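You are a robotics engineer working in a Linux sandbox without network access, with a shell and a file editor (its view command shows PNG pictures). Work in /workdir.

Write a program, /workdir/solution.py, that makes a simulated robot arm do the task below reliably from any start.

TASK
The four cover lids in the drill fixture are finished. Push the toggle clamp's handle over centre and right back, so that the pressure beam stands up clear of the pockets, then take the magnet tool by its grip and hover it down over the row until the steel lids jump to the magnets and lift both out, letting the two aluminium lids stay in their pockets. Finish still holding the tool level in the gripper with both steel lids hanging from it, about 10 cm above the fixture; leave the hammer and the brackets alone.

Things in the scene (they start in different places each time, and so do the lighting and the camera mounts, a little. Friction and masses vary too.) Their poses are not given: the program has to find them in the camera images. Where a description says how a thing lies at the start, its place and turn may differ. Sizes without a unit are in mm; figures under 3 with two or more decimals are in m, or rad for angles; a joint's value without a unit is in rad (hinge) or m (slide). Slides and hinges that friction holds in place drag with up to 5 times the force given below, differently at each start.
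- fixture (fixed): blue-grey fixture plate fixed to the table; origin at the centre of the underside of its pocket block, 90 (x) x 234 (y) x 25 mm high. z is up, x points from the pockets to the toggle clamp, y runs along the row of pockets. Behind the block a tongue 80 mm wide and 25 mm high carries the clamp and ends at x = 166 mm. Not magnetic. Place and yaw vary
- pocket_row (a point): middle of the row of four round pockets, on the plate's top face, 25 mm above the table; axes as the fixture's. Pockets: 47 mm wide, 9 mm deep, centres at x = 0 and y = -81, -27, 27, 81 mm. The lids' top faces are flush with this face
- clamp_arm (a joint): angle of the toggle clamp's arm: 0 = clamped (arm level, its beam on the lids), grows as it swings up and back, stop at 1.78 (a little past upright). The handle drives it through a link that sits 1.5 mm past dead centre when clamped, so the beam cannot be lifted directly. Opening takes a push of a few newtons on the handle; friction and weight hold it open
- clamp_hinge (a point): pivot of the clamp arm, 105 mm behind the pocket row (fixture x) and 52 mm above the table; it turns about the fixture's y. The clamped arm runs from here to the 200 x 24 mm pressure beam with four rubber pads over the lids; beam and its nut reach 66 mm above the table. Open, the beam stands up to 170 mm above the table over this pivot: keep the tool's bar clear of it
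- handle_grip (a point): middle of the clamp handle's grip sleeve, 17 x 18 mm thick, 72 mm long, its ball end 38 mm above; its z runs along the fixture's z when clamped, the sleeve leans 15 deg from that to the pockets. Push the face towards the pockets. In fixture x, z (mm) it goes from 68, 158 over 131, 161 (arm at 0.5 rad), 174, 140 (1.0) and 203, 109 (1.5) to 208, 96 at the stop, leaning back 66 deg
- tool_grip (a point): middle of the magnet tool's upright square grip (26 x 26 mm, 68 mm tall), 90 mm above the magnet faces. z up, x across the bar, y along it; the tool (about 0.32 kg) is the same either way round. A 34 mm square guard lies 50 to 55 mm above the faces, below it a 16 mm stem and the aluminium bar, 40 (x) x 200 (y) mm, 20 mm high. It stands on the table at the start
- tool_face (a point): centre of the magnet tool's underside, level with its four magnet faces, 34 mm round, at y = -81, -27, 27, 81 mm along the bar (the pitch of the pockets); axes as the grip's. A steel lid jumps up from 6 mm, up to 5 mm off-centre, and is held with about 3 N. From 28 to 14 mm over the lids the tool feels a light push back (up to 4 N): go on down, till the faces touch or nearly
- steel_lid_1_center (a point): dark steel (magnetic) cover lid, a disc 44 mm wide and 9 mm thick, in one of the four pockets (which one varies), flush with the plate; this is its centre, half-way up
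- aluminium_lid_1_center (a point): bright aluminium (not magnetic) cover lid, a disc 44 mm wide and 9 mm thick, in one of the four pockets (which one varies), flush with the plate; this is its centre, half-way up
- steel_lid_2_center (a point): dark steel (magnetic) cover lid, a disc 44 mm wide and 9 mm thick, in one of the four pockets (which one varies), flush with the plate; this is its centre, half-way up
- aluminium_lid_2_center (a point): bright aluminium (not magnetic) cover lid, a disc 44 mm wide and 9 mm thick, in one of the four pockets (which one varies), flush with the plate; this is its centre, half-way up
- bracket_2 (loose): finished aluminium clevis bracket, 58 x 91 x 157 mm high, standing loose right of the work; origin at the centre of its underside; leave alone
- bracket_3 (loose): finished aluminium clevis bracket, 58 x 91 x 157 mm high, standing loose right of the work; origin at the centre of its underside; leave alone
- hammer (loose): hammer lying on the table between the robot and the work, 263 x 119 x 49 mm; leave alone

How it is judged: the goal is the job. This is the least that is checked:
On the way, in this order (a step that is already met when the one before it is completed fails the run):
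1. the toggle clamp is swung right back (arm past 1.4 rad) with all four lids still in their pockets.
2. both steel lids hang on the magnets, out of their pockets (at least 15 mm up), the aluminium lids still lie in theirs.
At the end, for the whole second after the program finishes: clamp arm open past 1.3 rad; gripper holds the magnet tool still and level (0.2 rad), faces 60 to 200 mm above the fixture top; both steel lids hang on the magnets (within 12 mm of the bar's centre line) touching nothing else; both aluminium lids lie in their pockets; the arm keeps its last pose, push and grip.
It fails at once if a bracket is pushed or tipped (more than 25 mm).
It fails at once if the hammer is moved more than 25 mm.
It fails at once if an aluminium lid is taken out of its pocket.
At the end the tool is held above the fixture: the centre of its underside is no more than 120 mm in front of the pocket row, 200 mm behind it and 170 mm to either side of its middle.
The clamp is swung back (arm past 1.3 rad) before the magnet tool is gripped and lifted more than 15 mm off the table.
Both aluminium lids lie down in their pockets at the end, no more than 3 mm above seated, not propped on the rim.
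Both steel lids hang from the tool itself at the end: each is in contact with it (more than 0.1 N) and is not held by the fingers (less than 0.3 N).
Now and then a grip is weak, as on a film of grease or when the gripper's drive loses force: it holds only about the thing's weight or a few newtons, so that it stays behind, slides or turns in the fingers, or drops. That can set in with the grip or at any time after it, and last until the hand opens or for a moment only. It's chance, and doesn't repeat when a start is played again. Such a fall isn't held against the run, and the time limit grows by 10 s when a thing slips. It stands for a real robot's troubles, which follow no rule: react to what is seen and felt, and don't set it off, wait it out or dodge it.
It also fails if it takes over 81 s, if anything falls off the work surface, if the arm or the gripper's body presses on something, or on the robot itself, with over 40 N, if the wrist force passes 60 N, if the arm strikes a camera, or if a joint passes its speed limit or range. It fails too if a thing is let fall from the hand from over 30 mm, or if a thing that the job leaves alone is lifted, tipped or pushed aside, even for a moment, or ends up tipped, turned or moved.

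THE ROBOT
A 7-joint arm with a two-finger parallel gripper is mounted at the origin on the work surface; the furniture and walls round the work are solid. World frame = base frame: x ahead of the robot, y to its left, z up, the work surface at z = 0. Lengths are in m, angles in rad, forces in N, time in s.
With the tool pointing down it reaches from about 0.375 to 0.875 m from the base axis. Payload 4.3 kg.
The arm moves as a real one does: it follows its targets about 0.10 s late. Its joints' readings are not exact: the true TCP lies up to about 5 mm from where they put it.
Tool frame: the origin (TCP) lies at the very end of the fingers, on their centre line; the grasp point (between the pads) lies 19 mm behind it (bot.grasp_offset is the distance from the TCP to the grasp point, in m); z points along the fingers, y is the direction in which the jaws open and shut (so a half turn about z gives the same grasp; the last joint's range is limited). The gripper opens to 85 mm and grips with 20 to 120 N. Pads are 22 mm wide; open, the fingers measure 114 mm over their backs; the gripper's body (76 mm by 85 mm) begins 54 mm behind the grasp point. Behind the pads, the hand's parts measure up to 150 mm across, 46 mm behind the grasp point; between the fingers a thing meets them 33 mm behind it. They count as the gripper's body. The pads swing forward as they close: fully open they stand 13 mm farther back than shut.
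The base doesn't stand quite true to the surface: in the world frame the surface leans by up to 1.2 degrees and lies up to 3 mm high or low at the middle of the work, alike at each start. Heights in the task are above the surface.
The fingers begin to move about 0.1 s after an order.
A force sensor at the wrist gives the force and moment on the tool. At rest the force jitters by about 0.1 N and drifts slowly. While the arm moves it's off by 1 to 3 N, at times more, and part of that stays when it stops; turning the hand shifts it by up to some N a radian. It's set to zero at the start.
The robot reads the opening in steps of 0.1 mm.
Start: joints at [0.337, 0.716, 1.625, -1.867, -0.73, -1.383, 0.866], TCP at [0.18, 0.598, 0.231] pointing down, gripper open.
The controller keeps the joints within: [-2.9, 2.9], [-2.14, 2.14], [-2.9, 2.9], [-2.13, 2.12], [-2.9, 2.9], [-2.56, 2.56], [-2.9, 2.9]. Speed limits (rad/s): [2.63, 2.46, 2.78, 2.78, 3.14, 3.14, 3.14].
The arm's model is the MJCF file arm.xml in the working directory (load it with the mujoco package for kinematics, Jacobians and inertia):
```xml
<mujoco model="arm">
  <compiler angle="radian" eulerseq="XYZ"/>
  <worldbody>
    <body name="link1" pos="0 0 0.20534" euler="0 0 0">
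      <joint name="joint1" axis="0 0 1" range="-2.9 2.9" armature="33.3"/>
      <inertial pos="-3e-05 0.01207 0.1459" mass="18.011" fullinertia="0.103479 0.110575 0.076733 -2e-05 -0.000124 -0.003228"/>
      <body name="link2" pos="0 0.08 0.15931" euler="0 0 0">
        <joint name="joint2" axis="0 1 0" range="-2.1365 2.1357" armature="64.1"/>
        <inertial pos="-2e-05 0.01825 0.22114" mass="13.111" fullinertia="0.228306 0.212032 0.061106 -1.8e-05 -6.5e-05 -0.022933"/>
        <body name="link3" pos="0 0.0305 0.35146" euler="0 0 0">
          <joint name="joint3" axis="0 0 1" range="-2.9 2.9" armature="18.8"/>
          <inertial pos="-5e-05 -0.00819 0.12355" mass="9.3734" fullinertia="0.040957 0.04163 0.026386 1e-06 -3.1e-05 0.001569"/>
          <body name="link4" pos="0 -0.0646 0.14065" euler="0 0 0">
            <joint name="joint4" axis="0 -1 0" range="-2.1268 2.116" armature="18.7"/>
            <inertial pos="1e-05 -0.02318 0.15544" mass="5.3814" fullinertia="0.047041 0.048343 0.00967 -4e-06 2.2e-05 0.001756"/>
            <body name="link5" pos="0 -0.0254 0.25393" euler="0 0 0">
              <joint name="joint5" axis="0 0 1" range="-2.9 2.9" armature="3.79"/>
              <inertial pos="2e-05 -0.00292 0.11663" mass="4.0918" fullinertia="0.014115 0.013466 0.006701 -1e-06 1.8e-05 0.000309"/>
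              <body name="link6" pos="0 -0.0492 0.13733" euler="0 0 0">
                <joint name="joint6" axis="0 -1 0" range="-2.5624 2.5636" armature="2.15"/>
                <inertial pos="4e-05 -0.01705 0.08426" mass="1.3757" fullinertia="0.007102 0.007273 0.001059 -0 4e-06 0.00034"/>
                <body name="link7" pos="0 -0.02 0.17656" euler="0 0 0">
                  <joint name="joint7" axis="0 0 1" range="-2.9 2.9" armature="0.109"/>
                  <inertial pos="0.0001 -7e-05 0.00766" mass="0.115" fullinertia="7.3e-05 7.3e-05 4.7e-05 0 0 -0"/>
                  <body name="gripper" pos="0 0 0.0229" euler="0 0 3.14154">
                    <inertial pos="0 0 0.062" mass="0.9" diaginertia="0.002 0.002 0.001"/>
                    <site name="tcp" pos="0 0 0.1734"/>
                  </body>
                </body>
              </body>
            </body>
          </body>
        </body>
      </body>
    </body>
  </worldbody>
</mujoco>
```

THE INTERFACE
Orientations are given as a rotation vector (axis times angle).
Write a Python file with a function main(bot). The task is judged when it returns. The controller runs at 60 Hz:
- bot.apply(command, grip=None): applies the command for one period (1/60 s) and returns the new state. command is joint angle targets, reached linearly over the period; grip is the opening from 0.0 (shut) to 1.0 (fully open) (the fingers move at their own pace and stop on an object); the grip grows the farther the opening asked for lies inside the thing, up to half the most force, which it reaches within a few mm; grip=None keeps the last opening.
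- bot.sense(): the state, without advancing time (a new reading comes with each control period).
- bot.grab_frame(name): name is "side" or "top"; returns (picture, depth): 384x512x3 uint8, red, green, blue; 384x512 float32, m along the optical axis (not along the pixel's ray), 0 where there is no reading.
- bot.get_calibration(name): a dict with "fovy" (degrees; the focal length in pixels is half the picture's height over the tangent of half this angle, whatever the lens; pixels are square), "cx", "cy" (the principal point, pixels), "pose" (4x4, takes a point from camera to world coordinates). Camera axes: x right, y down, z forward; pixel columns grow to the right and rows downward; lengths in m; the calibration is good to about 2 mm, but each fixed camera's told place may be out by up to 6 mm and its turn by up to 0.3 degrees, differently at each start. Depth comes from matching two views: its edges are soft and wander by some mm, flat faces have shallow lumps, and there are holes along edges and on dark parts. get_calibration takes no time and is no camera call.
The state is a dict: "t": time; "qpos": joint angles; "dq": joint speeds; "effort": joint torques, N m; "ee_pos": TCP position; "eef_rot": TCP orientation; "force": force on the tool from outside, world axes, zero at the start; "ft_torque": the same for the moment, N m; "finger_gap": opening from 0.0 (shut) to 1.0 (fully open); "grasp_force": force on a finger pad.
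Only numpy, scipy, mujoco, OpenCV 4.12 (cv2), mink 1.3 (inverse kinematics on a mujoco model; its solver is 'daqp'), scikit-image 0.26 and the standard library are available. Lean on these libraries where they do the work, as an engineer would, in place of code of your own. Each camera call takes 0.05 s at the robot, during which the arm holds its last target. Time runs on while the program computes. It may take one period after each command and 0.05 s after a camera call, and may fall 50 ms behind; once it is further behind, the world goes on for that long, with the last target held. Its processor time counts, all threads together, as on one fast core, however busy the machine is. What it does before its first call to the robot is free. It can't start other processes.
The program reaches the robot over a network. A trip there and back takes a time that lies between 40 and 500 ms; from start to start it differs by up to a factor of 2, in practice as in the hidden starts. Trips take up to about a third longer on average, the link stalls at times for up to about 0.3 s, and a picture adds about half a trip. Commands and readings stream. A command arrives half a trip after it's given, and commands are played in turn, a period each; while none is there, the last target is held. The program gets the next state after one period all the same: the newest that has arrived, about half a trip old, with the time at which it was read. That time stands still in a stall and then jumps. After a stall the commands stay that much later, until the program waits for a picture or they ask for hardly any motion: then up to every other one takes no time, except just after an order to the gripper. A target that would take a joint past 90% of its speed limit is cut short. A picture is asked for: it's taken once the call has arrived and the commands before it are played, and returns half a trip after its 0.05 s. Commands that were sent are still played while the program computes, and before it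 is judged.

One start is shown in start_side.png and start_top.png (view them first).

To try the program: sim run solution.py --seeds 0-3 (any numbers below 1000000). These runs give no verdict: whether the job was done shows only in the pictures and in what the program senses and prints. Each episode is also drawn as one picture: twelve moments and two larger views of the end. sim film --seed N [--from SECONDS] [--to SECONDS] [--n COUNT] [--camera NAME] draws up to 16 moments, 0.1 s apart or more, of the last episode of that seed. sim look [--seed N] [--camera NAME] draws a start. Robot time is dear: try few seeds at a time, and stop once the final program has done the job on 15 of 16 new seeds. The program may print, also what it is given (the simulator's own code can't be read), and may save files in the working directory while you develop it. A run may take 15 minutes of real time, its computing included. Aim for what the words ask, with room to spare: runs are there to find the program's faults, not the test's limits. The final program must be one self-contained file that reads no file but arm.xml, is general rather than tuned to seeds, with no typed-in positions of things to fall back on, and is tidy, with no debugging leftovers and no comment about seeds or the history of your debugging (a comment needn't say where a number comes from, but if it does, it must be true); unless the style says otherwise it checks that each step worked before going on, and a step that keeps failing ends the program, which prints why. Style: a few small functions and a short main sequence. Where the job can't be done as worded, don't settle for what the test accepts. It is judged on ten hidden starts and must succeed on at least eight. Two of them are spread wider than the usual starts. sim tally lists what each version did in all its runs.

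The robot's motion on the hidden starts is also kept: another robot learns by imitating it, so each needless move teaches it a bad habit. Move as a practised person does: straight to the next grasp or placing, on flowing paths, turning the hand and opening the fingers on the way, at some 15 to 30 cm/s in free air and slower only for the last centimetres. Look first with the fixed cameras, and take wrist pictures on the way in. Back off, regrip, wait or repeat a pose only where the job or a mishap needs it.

View /workdir/start_side.png

View /workdir/start_top.png

```bash
cd /workdir; ls -la; sim --help; sim run --help; sim look --help; nproc; python -c "import matplotlib; print(matplotlib.__version__)"
```

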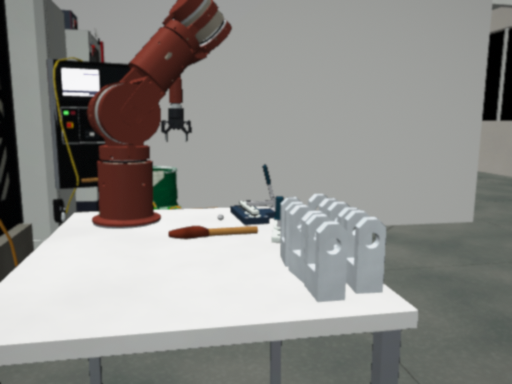

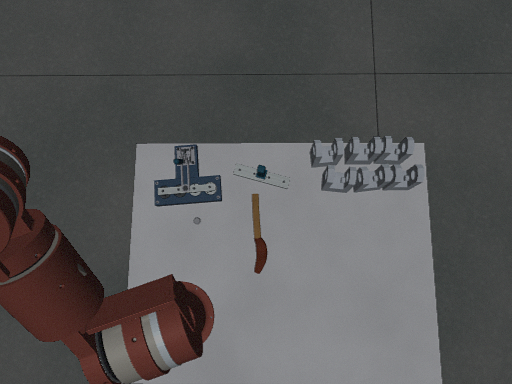

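```text
total 480
drwxr-xr-x  3 agent agent   4096 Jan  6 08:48 .
drwxr-xr-x 23 root  root    4096 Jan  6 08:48 ..
-rw-r--r--  1 agent agent   2430 Jan  1  1970 arm.xml
drwxr-xr-x  2 agent agent   4096 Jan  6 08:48 pics
-rw-r--r--  1 agent agent 180411 Jan  1  1970 start_side.png
-rw-r--r--  1 agent agent 288936 Jan  1  1970 start_top.png
usage: sim [-h] {run,look,film,tally} ...

positional arguments:
  {run,look,film,tally}

options:
  -h, --help            show this help message and exit
usage: sim run [-h] [--seeds SEEDS] [--film] program

positional arguments:
  program

options:
  -h, --help     show this help message and exit
  --seeds SEEDS
  --film
usage: sim look [-h] [--seed SEED] [--camera CAMERA]

options:
  -h, --help       show this help message and exit
  --seed SEED
  --camera CAMERA
4
Traceback (most recent call last):
  File "<string>", line 1, in <module>
    import matplotlib; print(matplotlib.__version__)
    ^^^^^^^^^^^^^^^^^
ModuleNotFoundError: No module named 'matplotlib'
```

```bash
cd /workdir; mkdir -p data; cat > probe.py <<'E'
import numpy as np, pickle, time, os
def main(bot):
    d={'s':bot.sense()}
    print(d['s'], bot.grasp_offset, [a for a in dir(bot) if a[0]!='_'])
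    for n in ('top','side'):
        d[n+'c']=bot.get_calibration(n); print(d[n+'c'])
        d[n]=[]
        for i in range(4):
            d[n].append(bot.grab_frame(n)); print(bot.sense()['t'])
    pickle.dump(d,open('data/p_%d.pkl'%time.time_ns(),'wb'))
E
sim run probe.py --seeds 0-7; ls data pics
```

```text
seed 0: ran (4.16 s)
  peaks (forces smoothed over 0.04 s; joint_speed as a share of its limit): {'wrist_N': 0.05, 'joint_speed': 0.0}
  printed:
    {'t': 0.0, 'qpos': array([ 0.3366216 ,  0.71620821,  1.62432188, -1.86708212, -0.72986039,
           -1.38329879,  0.86590197]), 'dq': array([-2.54656326e-03, -1.18612367e-03, -1.98457283e-03, -9.62126251e-05,
            1.23183560e-03,  3.58242624e-03,  4.76279214e-04]), 'effort': array([-2.39740249e+00, -8.63548887e+01,  2.03512070e+01,  2.38263458e+01,
           -1.70313102e+00, -7.06458617e-02,  2.23679706e-02]), 'ee_pos': array([0.18034545, 0.59819221, 0.2309114 ]), 'eef_rot': array([ 2.52154423e+00,  1.87355186e+00, -1.15995287e-03]), 'force': array([0., 0., 0.]), 'ft_torque': array([-0.00437232, -0.00282818, -0.00657666]), 'grasp_force': 0.0, 'finger_gap': 0.999718969555035} 0.0187 ['PlanningError', 'apply', 'get_calibration', 'grab_frame', 'grasp_offset', 'sense']
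    {'fovy': 51.28937824173805, 'cx': 261.71442460481205, 'cy': 193.43788085203133, 'pose': array([[ 2.51945775e-03, -9.84070297e-01,  1.77761930e-01,
             1.87648221e-01],
           [-9.99961619e-01, -9.87590796e-04,  8.70547637e-03,
            -2.77368936e-01],
           [-8.39124467e-03, -1.77777040e-01, -9.84035015e-01,
             1.40765152e+00],
           [ 0.00000000e+00,  0.00000000e+00,  0.00000000e+00,
             1.00000000e+00]])}
    0.2417
    0.5917
    0.975
    1.2917
    {'fovy': 47.29420613709602, 'cx': 258.5237533461726, 'cy': 194.5491658419882, 'pose': array([[ 0.97780114, -0.0707905 ,  0.19721472,  0.14640019],
           [-0.20522946, -0.13373718,  0.96953351, -1.56209475],
           [-0.04225882, -0.98848524, -0.14529666,  0.30807569],
           [ 0.        ,  0.        ,  0.        ,  1.        ]])}
    1.675
    1.9917
    2.3833
    2.7417
seed 1: ran (3.06 s)
  peaks (forces smoothed over 0.04 s; joint_speed as a share of its limit): {'wrist_N': 0.05, 'joint_speed': 0.0}
  printed:
    {'t': 0.0, 'qpos': array([ 0.33662291,  0.71620941,  1.62432005, -1.86708342, -0.72986002,
           -1.38329532,  0.86589938]), 'dq': array([-0.00217491, -0.00024226,  0.00286434,  0.00210246,  0.00155086,
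            0.00165327,  0.00120441]), 'effort': array([-2.39413377e+00, -8.63305663e+01,  2.03628997e+01,  2.38552989e+01,
           -1.68146490e+00, -6.13043416e-02,  2.19871467e-02]), 'ee_pos': array([0.1803443 , 0.59819242, 0.23091008]), 'eef_rot': array([ 2.52154252e+00,  1.87355706e+00, -1.16287851e-03]), 'force': array([0., 0., 0.]), 'ft_torque': array([ 0.00648992, -0.01484863,  0.00439312]), 'grasp_force': 0.0, 'finger_gap': 0.999718969555035} 0.0187 ['PlanningError', 'apply', 'get_calibration', 'grab_frame', 'grasp_offset', 'sense']
    {'fovy': 51.28937824173805, 'cx': 261.71442460481205, 'cy': 193.43788085203133, 'pose': array([[-0.01907229, -0.98795101,  0.15358724,  0.18734398],
           [-0.99979374,  0.01991803,  0.00396961, -0.28801066],
           [-0.00698094, -0.15347985, -0.98812712,  1.4030576 ],
           [ 0.        ,  0.        ,  0.        ,  1.        ]])}
    0.1583
    0.4
    0.625
    0.8333
    {'fovy': 47.29420613709602, 'cx': 258.5237533461726, 'cy': 194.5491658419882, 'pose': array([[ 0.98069903, -0.06374738,  0.18483961,  0.16439154],
           [-0.19315794, -0.16926631,  0.96645689, -1.55735158],
           [-0.03032198, -0.98350658, -0.17831262,  0.3310153 ],
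           [ 0.        ,  0.        ,  0.        ,  1.        ]])}
    1.05
    1.2917
    1.4667
    1.7083
seed 2: ran (3.55 s)
  peaks (forces smoothed over 0.04 s; joint_speed as a share of its limit): {'wrist_N': 0.05, 'joint_speed': 0.0}
  printed:
    {'t': 0.0, 'qpos': array([ 0.33662467,  0.71620945,  1.62432089, -1.86708224, -0.72986144,
           -1.38329427,  0.86590025]), 'dq': array([ 0.00157928,  0.00077178,  0.00164336, -0.00194906,  0.00123712,
            0.00035646,  0.00041879]), 'effort': array([-2.39784128e+00, -8.63528915e+01,  2.03265479e+01,  2.38260805e+01,
           -1.69646763e+00, -6.89951325e-02, -3.94059099e-03]), 'ee_pos': array([0.18034324, 0.59819405, 0.23091072]), 'eef_rot': array([ 2.52154347e+00,  1.87355975e+00, -1.16006501e-03]), 'force': array([0., 0., 0.]), 'ft_torque': array([ 0.00163446,  0.0085271 , -0.00464418]), 'grasp_force': 0.0, 'finger_gap': 0.999718969555035} 0.0187 ['PlanningError', 'apply', 'get_calibration', 'grab_frame', 'grasp_offset', 'sense']
    {'fovy': 51.28937824173805, 'cx': 261.71442460481205, 'cy': 193.43788085203133, 'pose': array([[-0.02919008, -0.98449957,  0.17294085,  0.17412913],
           [-0.99940032,  0.03196886,  0.01330369, -0.29584692],
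           [-0.0186262 , -0.1724488 , -0.98484236,  1.43208271],
           [ 0.        ,  0.        ,  0.        ,  1.        ]])}
    0.2583
    0.5333
    0.8083
    1.0833
    {'fovy': 47.29420613709602, 'cx': 258.5237533461726, 'cy': 194.5491658419882, 'pose': array([[ 0.9801803 , -0.06417379,  0.18742547,  0.16938223],
           [-0.19467626, -0.13669557,  0.97129577, -1.56235056],
           [-0.0367115 , -0.98853227, -0.14647942,  0.32595899],
           [ 0.        ,  0.        ,  0.        ,  1.        ]])}
    1.3417
    1.625
    1.8917
    2.1833
seed 3: ran (3.61 s)
  peaks (forces smoothed over 0.04 s; joint_speed as a share of its limit): {'wrist_N': 0.05, 'joint_speed': 0.0}
  printed:
    {'t': 0.0, 'qpos': array([ 0.33662341,  0.71620922,  1.62431958, -1.86708239, -0.72985826,
           -1.38329601,  0.86590067]), 'dq': array([ 2.52635282e-04,  1.27337596e-03, -3.81279645e-04, -1.35731724e-03,
            5.80194652e-06, -1.82229732e-03,  8.73522075e-05]), 'effort': array([-2.37314766e+00, -8.63425050e+01,  2.03392464e+01,  2.38038679e+01,
           -1.69709997e+00, -5.48777794e-02,  2.70633434e-02]), 'ee_pos': array([0.18034393, 0.59819224, 0.23091021]), 'eef_rot': array([ 2.52154440e+00,  1.87355425e+00, -1.16523835e-03]), 'force': array([0., 0., 0.]), 'ft_torque': array([-0.00431932, -0.00600464, -0.00918214]), 'grasp_force': 0.0, 'finger_gap': 0.999718969555035} 0.0187 ['PlanningError', 'apply', 'get_calibration', 'grab_frame', 'grasp_offset', 'sense']
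    {'fovy': 51.28937824173805, 'cx': 261.71442460481205, 'cy': 193.43788085203133, 'pose': array([[-0.01249379, -0.98694637,  0.16056392,  0.18928689],
           [-0.99980066,  0.0148312 ,  0.01336723, -0.29621683],
           [-0.01557409, -0.16036491, -0.98693492,  1.42672577],
           [ 0.        ,  0.        ,  0.        ,  1.        ]])}
    0.2083
    0.5083
    0.775
    1.0667
    {'fovy': 47.29420613709602, 'cx': 258.5237533461726, 'cy': 194.5491658419882, 'pose': array([[ 0.9790739 , -0.02500034,  0.20196358,  0.14627967],
           [-0.20328227, -0.16657042,  0.96484746, -1.56477378],
           [ 0.00951965, -0.98571257, -0.16816688,  0.32303834],
           [ 0.        ,  0.        ,  0.        ,  1.        ]])}
    1.3417
    1.65
    1.95
    2.2333
seed 4: ran (3.32 s)
  peaks (forces smoothed over 0.04 s; joint_speed as a share of its limit): {'wrist_N': 0.05, 'joint_speed': 0.0}
  printed:
    {'t': 0.0, 'qpos': array([ 0.33662322,  0.71620946,  1.62432052, -1.86708134, -0.72985974,
           -1.3832961 ,  0.86589783]), 'dq': array([-7.39863781e-04, -1.26216544e-03, -1.04651571e-03,  5.03188285e-04,
            9.80554288e-04, -7.85006198e-04,  8.07625782e-05]), 'effort': array([-2.38911275e+00, -8.63725758e+01,  2.03303582e+01,  2.38305409e+01,
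           -1.70816455e+00, -3.69751385e-02, -9.83269840e-03]), 'ee_pos': array([0.18034421, 0.59819314, 0.23091078]), 'eef_rot': array([ 2.52154264e+00,  1.87355872e+00, -1.16275145e-03]), 'force': array([0., 0., 0.]), 'ft_torque': array([ 0.01705506, -0.01224965,  0.01831518]), 'grasp_force': 0.0, 'finger_gap': 0.999718969555035} 0.0187 ['PlanningError', 'apply', 'get_calibration', 'grab_frame', 'grasp_offset', 'sense']
    {'fovy': 51.28937824173805, 'cx': 261.71442460481205, 'cy': 193.43788085203133, 'pose': array([[-0.07475776, -0.98070699,  0.18062414,  0.18916637],
           [-0.9970688 ,  0.07646875,  0.00251797, -0.28877515],
           [-0.0162815 , -0.17990646, -0.98354897,  1.39954282],
           [ 0.        ,  0.        ,  0.        ,  1.        ]])}
    0.2
    0.4417
    0.6667
    0.9333
    {'fovy': 47.29420613709602, 'cx': 258.5237533461726, 'cy': 194.5491658419882, 'pose': array([[ 0.97853719, -0.0300321 ,  0.20387017,  0.15437842],
           [-0.20605372, -0.15514992,  0.9661627 , -1.55608331],
           [ 0.00261455, -0.98743434, -0.15800819,  0.33232839],
           [ 0.        ,  0.        ,  0.        ,  1.        ]])}
    1.2
    1.4167
    1.7
    1.9583
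seed 5: ran (3.78 s)
  peaks (forces smoothed over 0.04 s; joint_speed as a share of its limit): {'wrist_N': 0.05, 'joint_speed': 0.0}
  printed:
    {'t': 0.0, 'qpos': array([ 0.3366235 ,  0.71620808,  1.62432018, -1.86708439, -0.7298595 ,
           -1.38329775,  0.86589743]), 'dq': array([-0.00125162, -0.00238643,  0.00089313, -0.00013583,  0.00112607,
           -0.00348135, -0.00139278]), 'effort': array([-2.37896792e+00, -8.63784833e+01,  2.03526501e+01,  2.37926725e+01,
           -1.71255359e+00, -7.50355703e-02,  3.22935896e-02]), 'ee_pos': array([0.1803443 , 0.59819136, 0.23091028]), 'eef_rot': array([ 2.52153681e+00,  1.87355903e+00, -1.16215485e-03]), 'force': array([0., 0., 0.]), 'ft_torque': array([-0.00144135,  0.00385803,  0.00618447]), 'grasp_force': 0.0, 'finger_gap': 0.999718969555035} 0.0187 ['PlanningError', 'apply', 'get_calibration', 'grab_frame', 'grasp_offset', 'sense']
    {'fovy': 51.28937824173805, 'cx': 261.71442460481205, 'cy': 193.43788085203133, 'pose': array([[-0.03828601, -0.98174528,  0.18630726,  0.16311537],
           [-0.99917527,  0.04013499,  0.00616135, -0.28955009],
           [-0.01352632, -0.18591771, -0.98247221,  1.43140247],
           [ 0.        ,  0.        ,  0.        ,  1.        ]])}
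    0.4167
    0.6917
    0.9667
    1.2083
    {'fovy': 47.29420613709602, 'cx': 258.5237533461726, 'cy': 194.5491658419882, 'pose': array([[ 0.98348193, -0.06587581,  0.1685932 ,  0.17608135],
           [-0.17648244, -0.14204711,  0.97400029, -1.56655346],
           [-0.04021489, -0.98766543, -0.15132669,  0.31558088],
           [ 0.        ,  0.        ,  0.        ,  1.        ]])}
    1.5083
    1.775
    2.1083
    2.4
seed 6: ran (3.29 s)
  peaks (forces smoothed over 0.04 s; joint_speed as a share of its limit): {'wrist_N': 0.05, 'joint_speed': 0.0}
  printed:
    {'t': 0.0, 'qpos': array([ 0.33662149,  0.71620786,  1.62432013, -1.86708295, -0.72986188,
           -1.3832945 ,  0.86589969]), 'dq': array([ 0.00016251, -0.00146113, -0.00069076,  0.00069118,  0.00052308,
           -0.00094028,  0.00032145]), 'effort': array([-2.36848614e+00, -8.63318267e+01,  2.03522450e+01,  2.38307090e+01,
           -1.72330106e+00, -5.65277752e-02,  5.00569509e-03]), 'ee_pos': array([0.18034576, 0.59819309, 0.23091093]), 'eef_rot': array([ 2.52154457e+00,  1.87355538e+00, -1.15745650e-03]), 'force': array([0., 0., 0.]), 'ft_torque': array([0.00750327, 0.00273052, 0.00348006]), 'grasp_force': 0.0, 'finger_gap': 0.999718969555035} 0.0187 ['PlanningError', 'apply', 'get_calibration', 'grab_frame', 'grasp_offset', 'sense']
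    {'fovy': 51.28937824173805, 'cx': 261.71442460481205, 'cy': 193.43788085203133, 'pose': array([[ 0.02437915, -0.98528983,  0.16914372,  0.17095233],
           [-0.99963493, -0.02205479,  0.01560737, -0.3074464 ],
           [-0.01164736, -0.16946247, -0.98546781,  1.42828481],
           [ 0.        ,  0.        ,  0.        ,  1.        ]])}
    0.175
    0.4
    0.625
    0.8583
    {'fovy': 47.29420613709602, 'cx': 258.5237533461726, 'cy': 194.5491658419882, 'pose': array([[ 0.98004984, -0.04540017,  0.19349712,  0.14948424],
           [-0.19831562, -0.15890785,  0.96717072, -1.56819564],
           [-0.01316151, -0.98624901, -0.16474118,  0.33335868],
           [ 0.        ,  0.        ,  0.        ,  1.        ]])}
    1.2333
    1.4583
    1.6917
    1.9417
seed 7: ran (3.73 s)
  peaks (forces smoothed over 0.04 s; joint_speed as a share of its limit): {'wrist_N': 0.05, 'joint_speed': 0.0}
  printed:
    {'t': 0.0, 'qpos': array([ 0.33662197,  0.71620951,  1.62431986, -1.86708489, -0.72985973,
           -1.38329732,  0.86589962]), 'dq': array([ 1.10011340e-04,  8.95436524e-05,  2.20594296e-03, -1.55277789e-03,
            9.42353793e-04,  7.18399879e-04, -8.70979608e-04]), 'effort': array([-2.34749526e+00, -8.63697568e+01,  2.03117931e+01,  2.38532168e+01,
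           -1.70995287e+00, -9.67949608e-02,  2.41556183e-02]), 'ee_pos': array([0.1803451 , 0.59819091, 0.23090954]), 'eef_rot': array([ 2.52154040e+00,  1.87355464e+00, -1.16412921e-03]), 'force': array([0., 0., 0.]), 'ft_torque': array([-0.00915904,  0.00613367,  0.01661651]), 'grasp_force': 0.0, 'finger_gap': 0.999718969555035} 0.0187 ['PlanningError', 'apply', 'get_calibration', 'grab_frame', 'grasp_offset', 'sense']
    {'fovy': 51.28937824173805, 'cx': 261.71442460481205, 'cy': 193.43788085203133, 'pose': array([[-0.01395811, -0.98705029,  0.15980265,  0.18798955],
           [-0.99977259,  0.01119992, -0.01814772, -0.27773573],
           [ 0.01612293, -0.16001962, -0.98698215,  1.39875383],
           [ 0.        ,  0.        ,  0.        ,  1.        ]])}
    0.2083
    0.5167
    0.8
    1.0917
    {'fovy': 47.29420613709602, 'cx': 258.5237533461726, 'cy': 194.5491658419882, 'pose': array([[ 9.81255845e-01, -2.47878464e-02,  1.91108687e-01,
             1.47670399e-01],
           [-1.92704202e-01, -1.33596104e-01,  9.72119937e-01,
            -1.58130902e+00],
           [ 1.43461645e-03, -9.90725817e-01, -1.35868680e-01,
             3.01395796e-01],
           [ 0.00000000e+00,  0.00000000e+00,  0.00000000e+00,
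             1.00000000e+00]])}
    1.5
    1.7667
    2.0667
    2.35
8 run
data:
p_1799225395411588561.pkl
p_1799225396001941596.pkl
p_1799225396084545721.pkl
p_1799225396545105544.pkl
p_1799225404586045154.pkl
p_1799225405193932828.pkl
p_1799225405629710432.pkl
p_1799225406410357816.pkl

pics:
```

```bash
cd /workdir; cat > v.py <<'E'
import numpy as np, pickle, glob, cv2
fs=sorted(glob.glob('data/p_*'))
D=[pickle.load(open(f,'rb')) for f in fs]
def proj(c,P):
    f=192/np.tan(np.radians(c['fovy'])/2); T=c['pose']; p=(P-T[:3,3])@T[:3,:3]
    return np.stack([f*p[...,0]/p[...,2]+c['cx'],f*p[...,1]/p[...,2]+c['cy']],-1)
def cloud(c,d):
    f=192/np.tan(np.radians(c['fovy'])/2); T=c['pose']; v,u=np.mgrid[:384,:512]
    p=np.stack([(u-c['cx'])/f*d,(v-c['cy'])/f*d,d],-1); return p@T[:3,:3].T+T[:3,3]
if __name__=='__main__':
    rows=[];rs=[]
    for d in D:
        im=np.mean([x[0] for x in d['top']],0).astype(np.uint8)
        dep=d['top'][0][1]; P=cloud(d['topc'],dep)
        h=cv2.applyColorMap(np.clip((P[...,2]+.02)/.14*255,0,255).astype(np.uint8),cv2.COLORMAP_TURBO); h[dep==0]=0
        s=np.s_[120:240,120:330]
        rows.append(cv2.resize(np.hstack([im[...,::-1][s],h[s]]),None,fx=4,fy=4,interpolation=cv2.INTER_NEAREST))
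        im=np.mean([x[0] for x in d['side']],0).astype(np.uint8)
        rs.append(cv2.resize(im[140:260,190:350,::-1],None,fx=3,fy=3,interpolation=cv2.INTER_CUBIC))
    cv2.imwrite('a.png',np.vstack(rows[:4]));cv2.imwrite('b.png',np.vstack(rows[4:]))
    cv2.imwrite('c.png',np.vstack([np.hstack(rs[:4]),np.hstack(rs[4:])]))
E
python v.py
```

View /workdir/a.png

View /workdir/b.png

View /workdir/c.png

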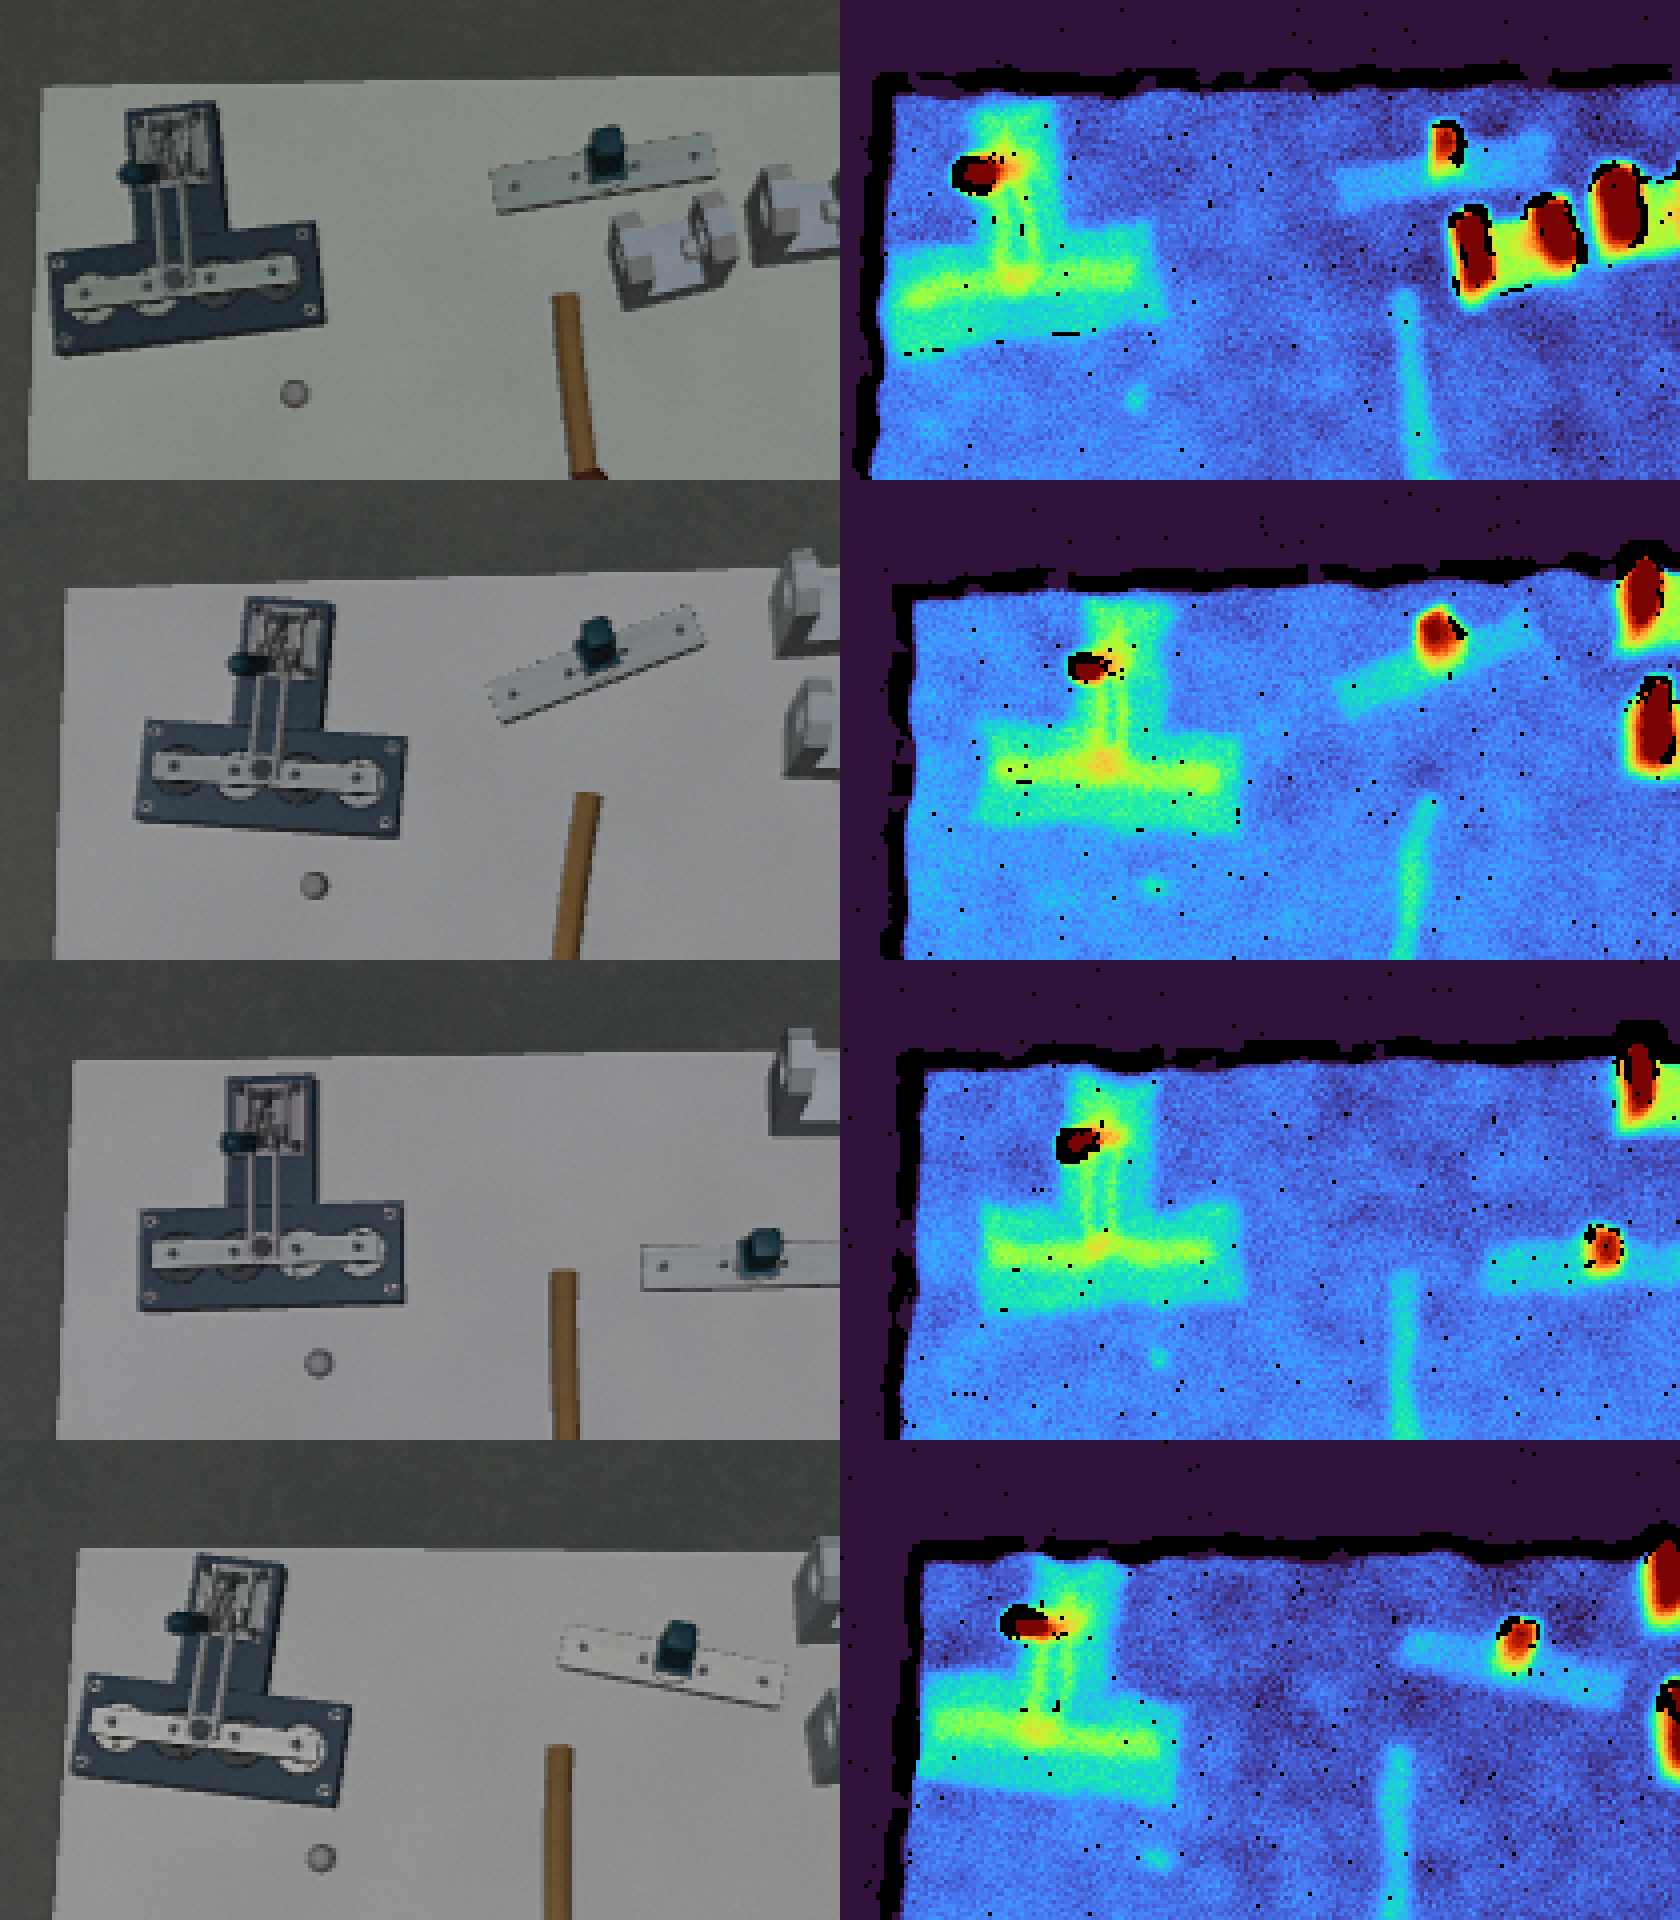

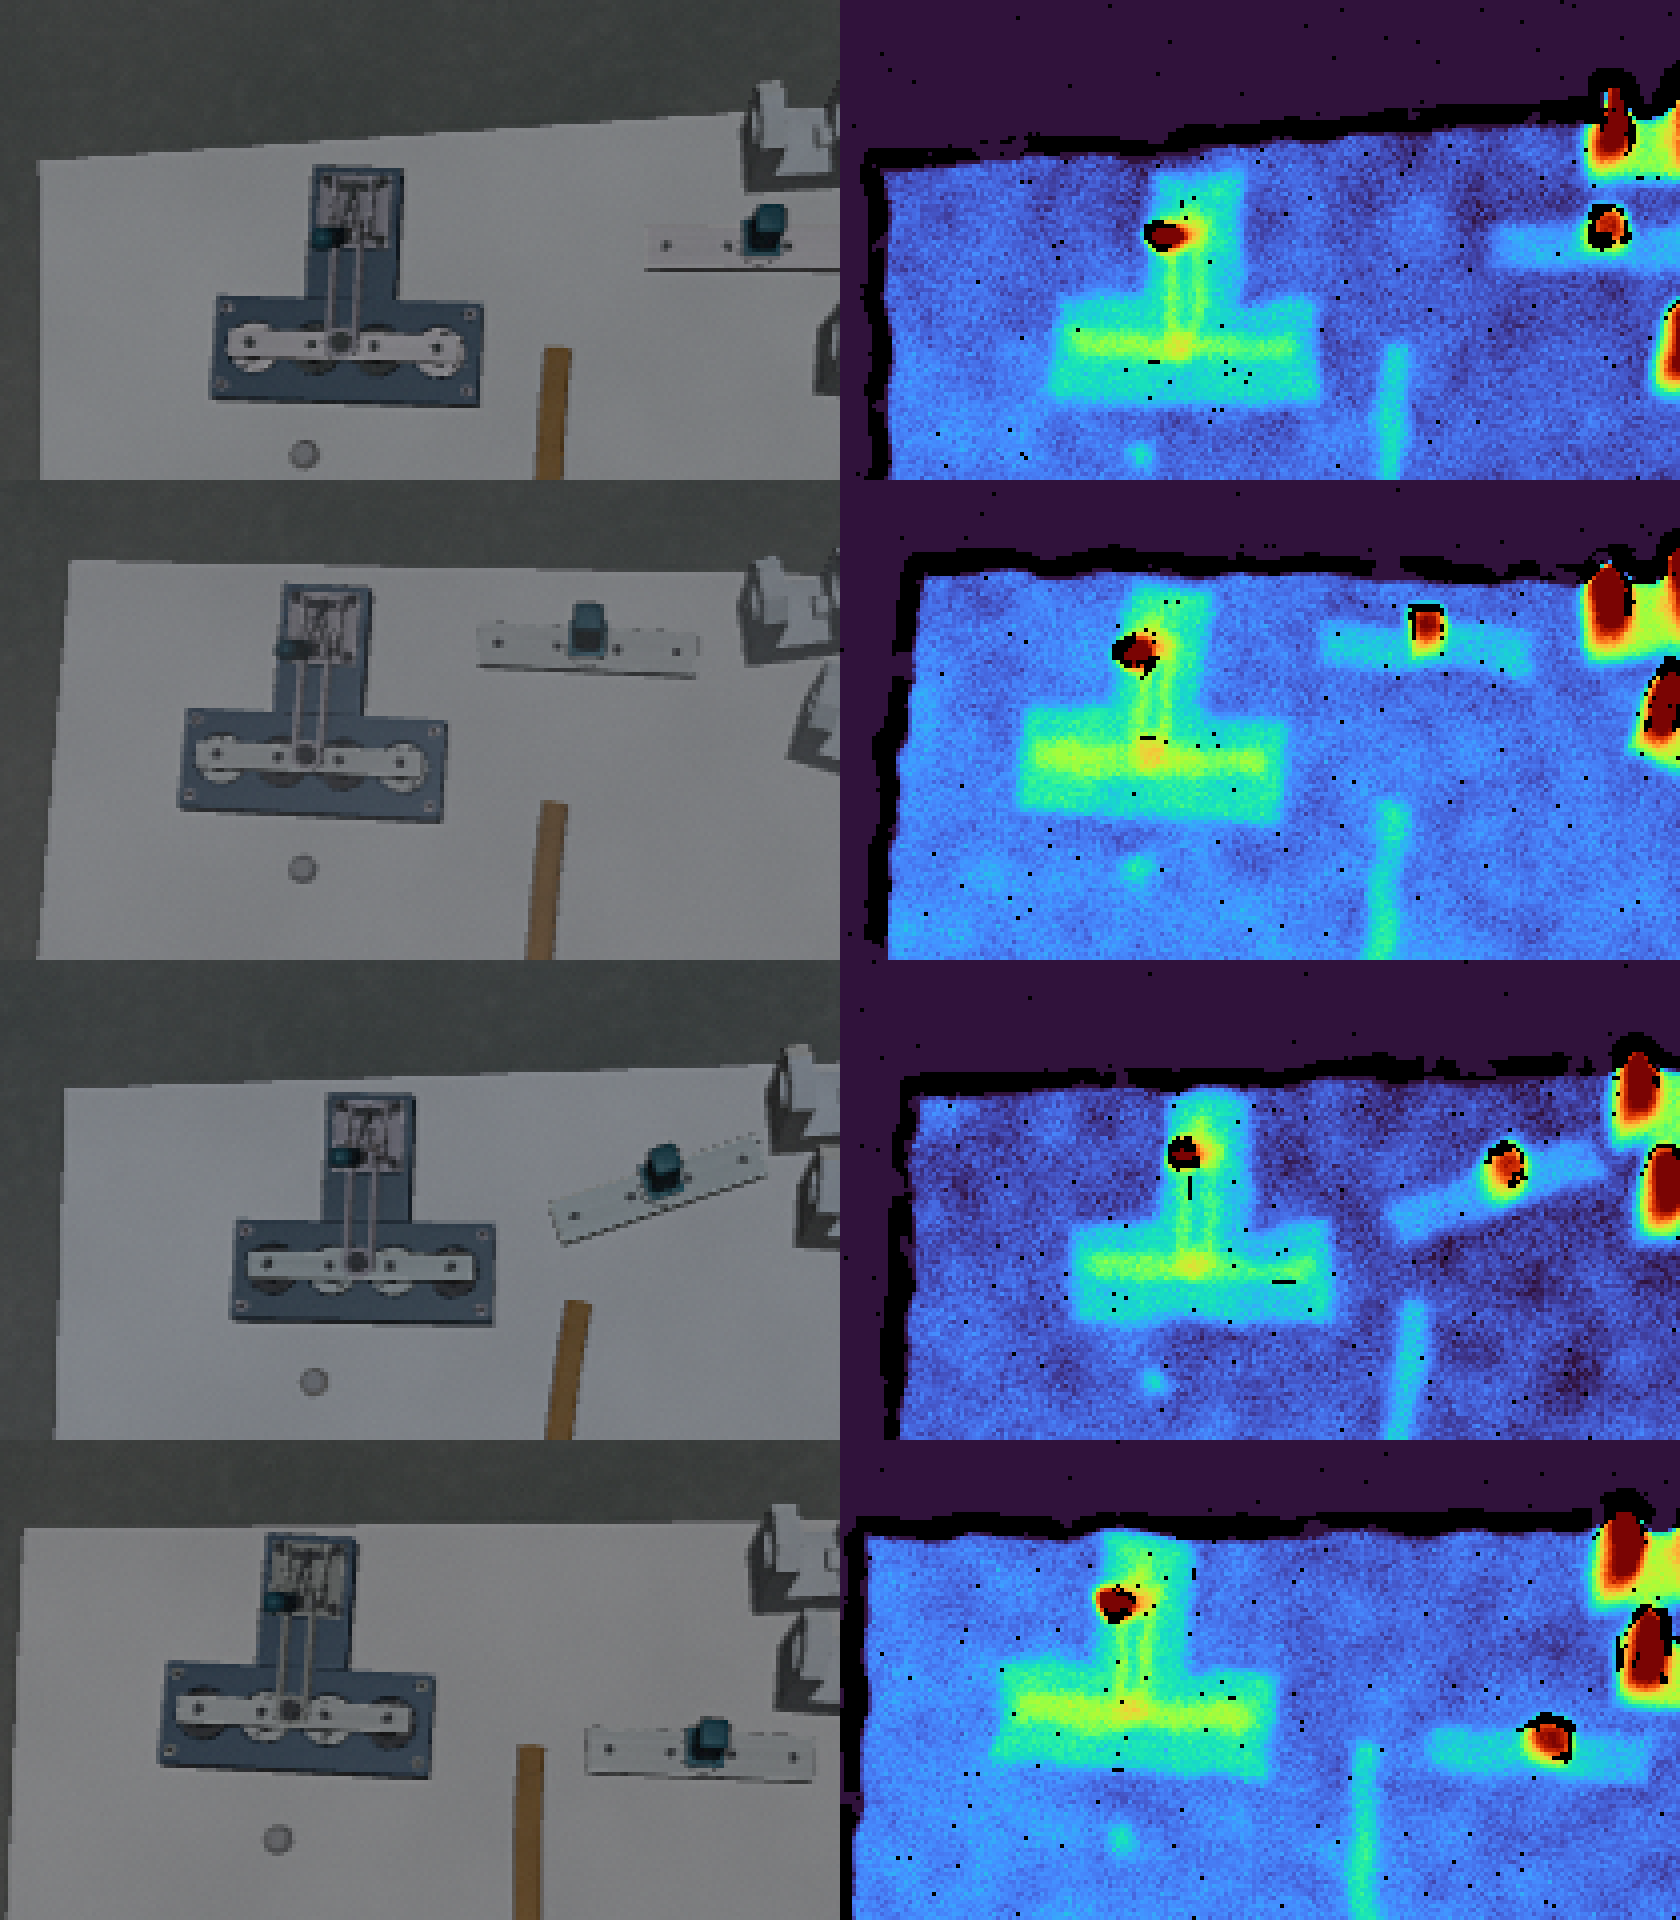

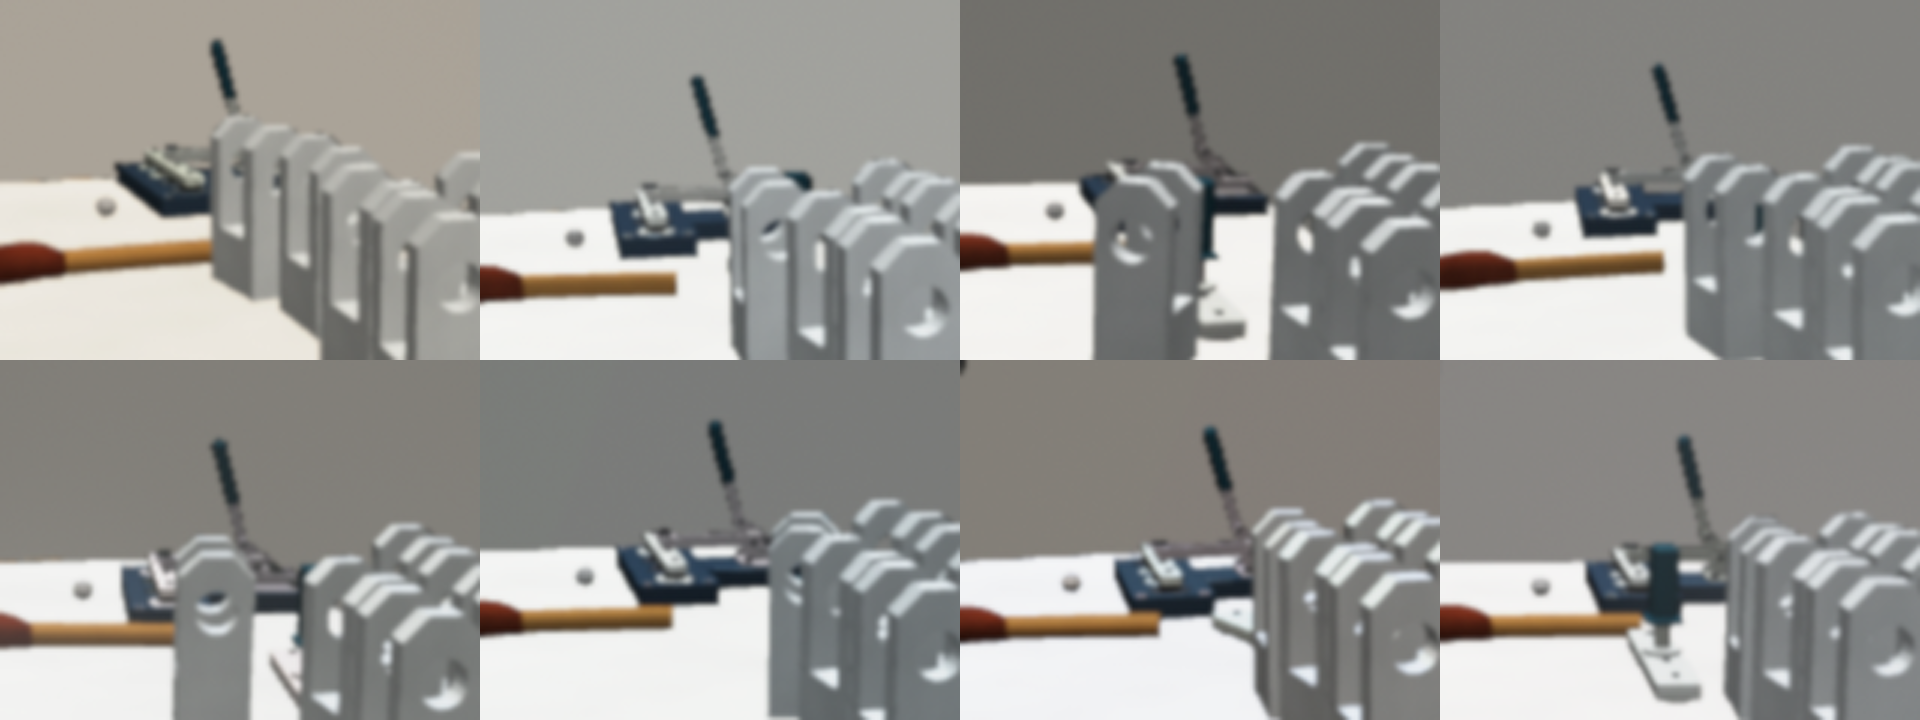

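```bash
cd /workdir; cat > v2.py <<'E'
from v import *
def plane(c,dep):
    P=cloud(c,dep); m=(dep>0)&(abs(P[...,2])<.03)&(P[...,0]>.15)&(P[...,1]>-.6)
    p=P[m]; k=np.ones(len(p),bool)
    for t in (.012,.008,.006,.006):
        A=np.c_[p[:,:2]-[.6,0],np.ones(len(p))]; w=np.linalg.lstsq(A[k],p[k,2],rcond=None)[0]; r=p[:,2]-A@w; k=abs(r)<t
    return w,r[k].std()
out=[]
for d in D:
    w,s=plane(d['topc'],d['top'][0][1]); w2,s2=plane(d['sidec'],d['side'][0][1]); w3,_=plane(d['topc'],d['top'][1][1])
    print(np.round(w*1000,1),round(s*1000,1),np.round(w3*1000,1),np.round(w2*1000,1),round(s2*1000,1))
    X,Y=np.meshgrid(np.arange(.85,.45,-.001),np.arange(.4,-.5,-.001),indexing='ij')
    Z=w[0]*(X-.6)+w[1]*Y+w[2]+.022
    uv=proj(d['topc'],np.stack([X,Y,Z],-1)).astype(np.float32)
    o=cv2.remap(d['top'][0][0],uv[...,0],uv[...,1],cv2.INTER_CUBIC)[...,::-1]
    o=cv2.convertScaleAbs(o,alpha=1.6)
    o[::100,::5]=(0,0,255);o[::5,::100]=(0,0,255)
    out.append(o)
cv2.imwrite('a.png',np.hstack([np.vstack(out[:4]),np.vstack(out[4:])]))
d=D[0]; print(np.std(d['top'][0][1][250:300,300:400]-d['top'][1][1][250:300,300:400]), np.std(d['top'][0][0][250:300,300:400].astype(float)-d['top'][1][0][250:300,300:400]))
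E
python v2.py
```

View /workdir/a.png

```text
[-17.1  14.9  -3.8] 3.0 [-17.9  13.9  -4.3] [-24.4  10.8  -7. ] 2.5
[-15.   12.    2.9] 2.9 [-13.5  11.7   2.9] [-2.  16.2  8. ] 2.3
[-20.4   7.7  -2. ] 2.9 [-20.6   7.9  -1.8] [-18.    8.4  -7.4] 2.7
[-16.7  11.4  -5.7] 3.0 [-16.5  12.8  -5.3] [-18.3  15.7   0.1] 2.4
[-17.8  11.7  -4.9] 2.9 [-18.8  11.2  -5.4] [-17.1  12.1  -3.3] 2.6
[-15.4   6.3  -0.1] 3.0 [-13.6   6.3   0.4] [-4.1 10.   5.6] 2.4
[-15.8  10.2  -8.6] 3.0 [-15.3  11.4  -7.7] [-2.8 13.9  6.8] 2.3
[-16.7   9.9  -0.6] 2.9 [-13.8  10.1   0.3] [-14.4  15.    1.5] 2.5
0.1309562 2.158455974893988
```

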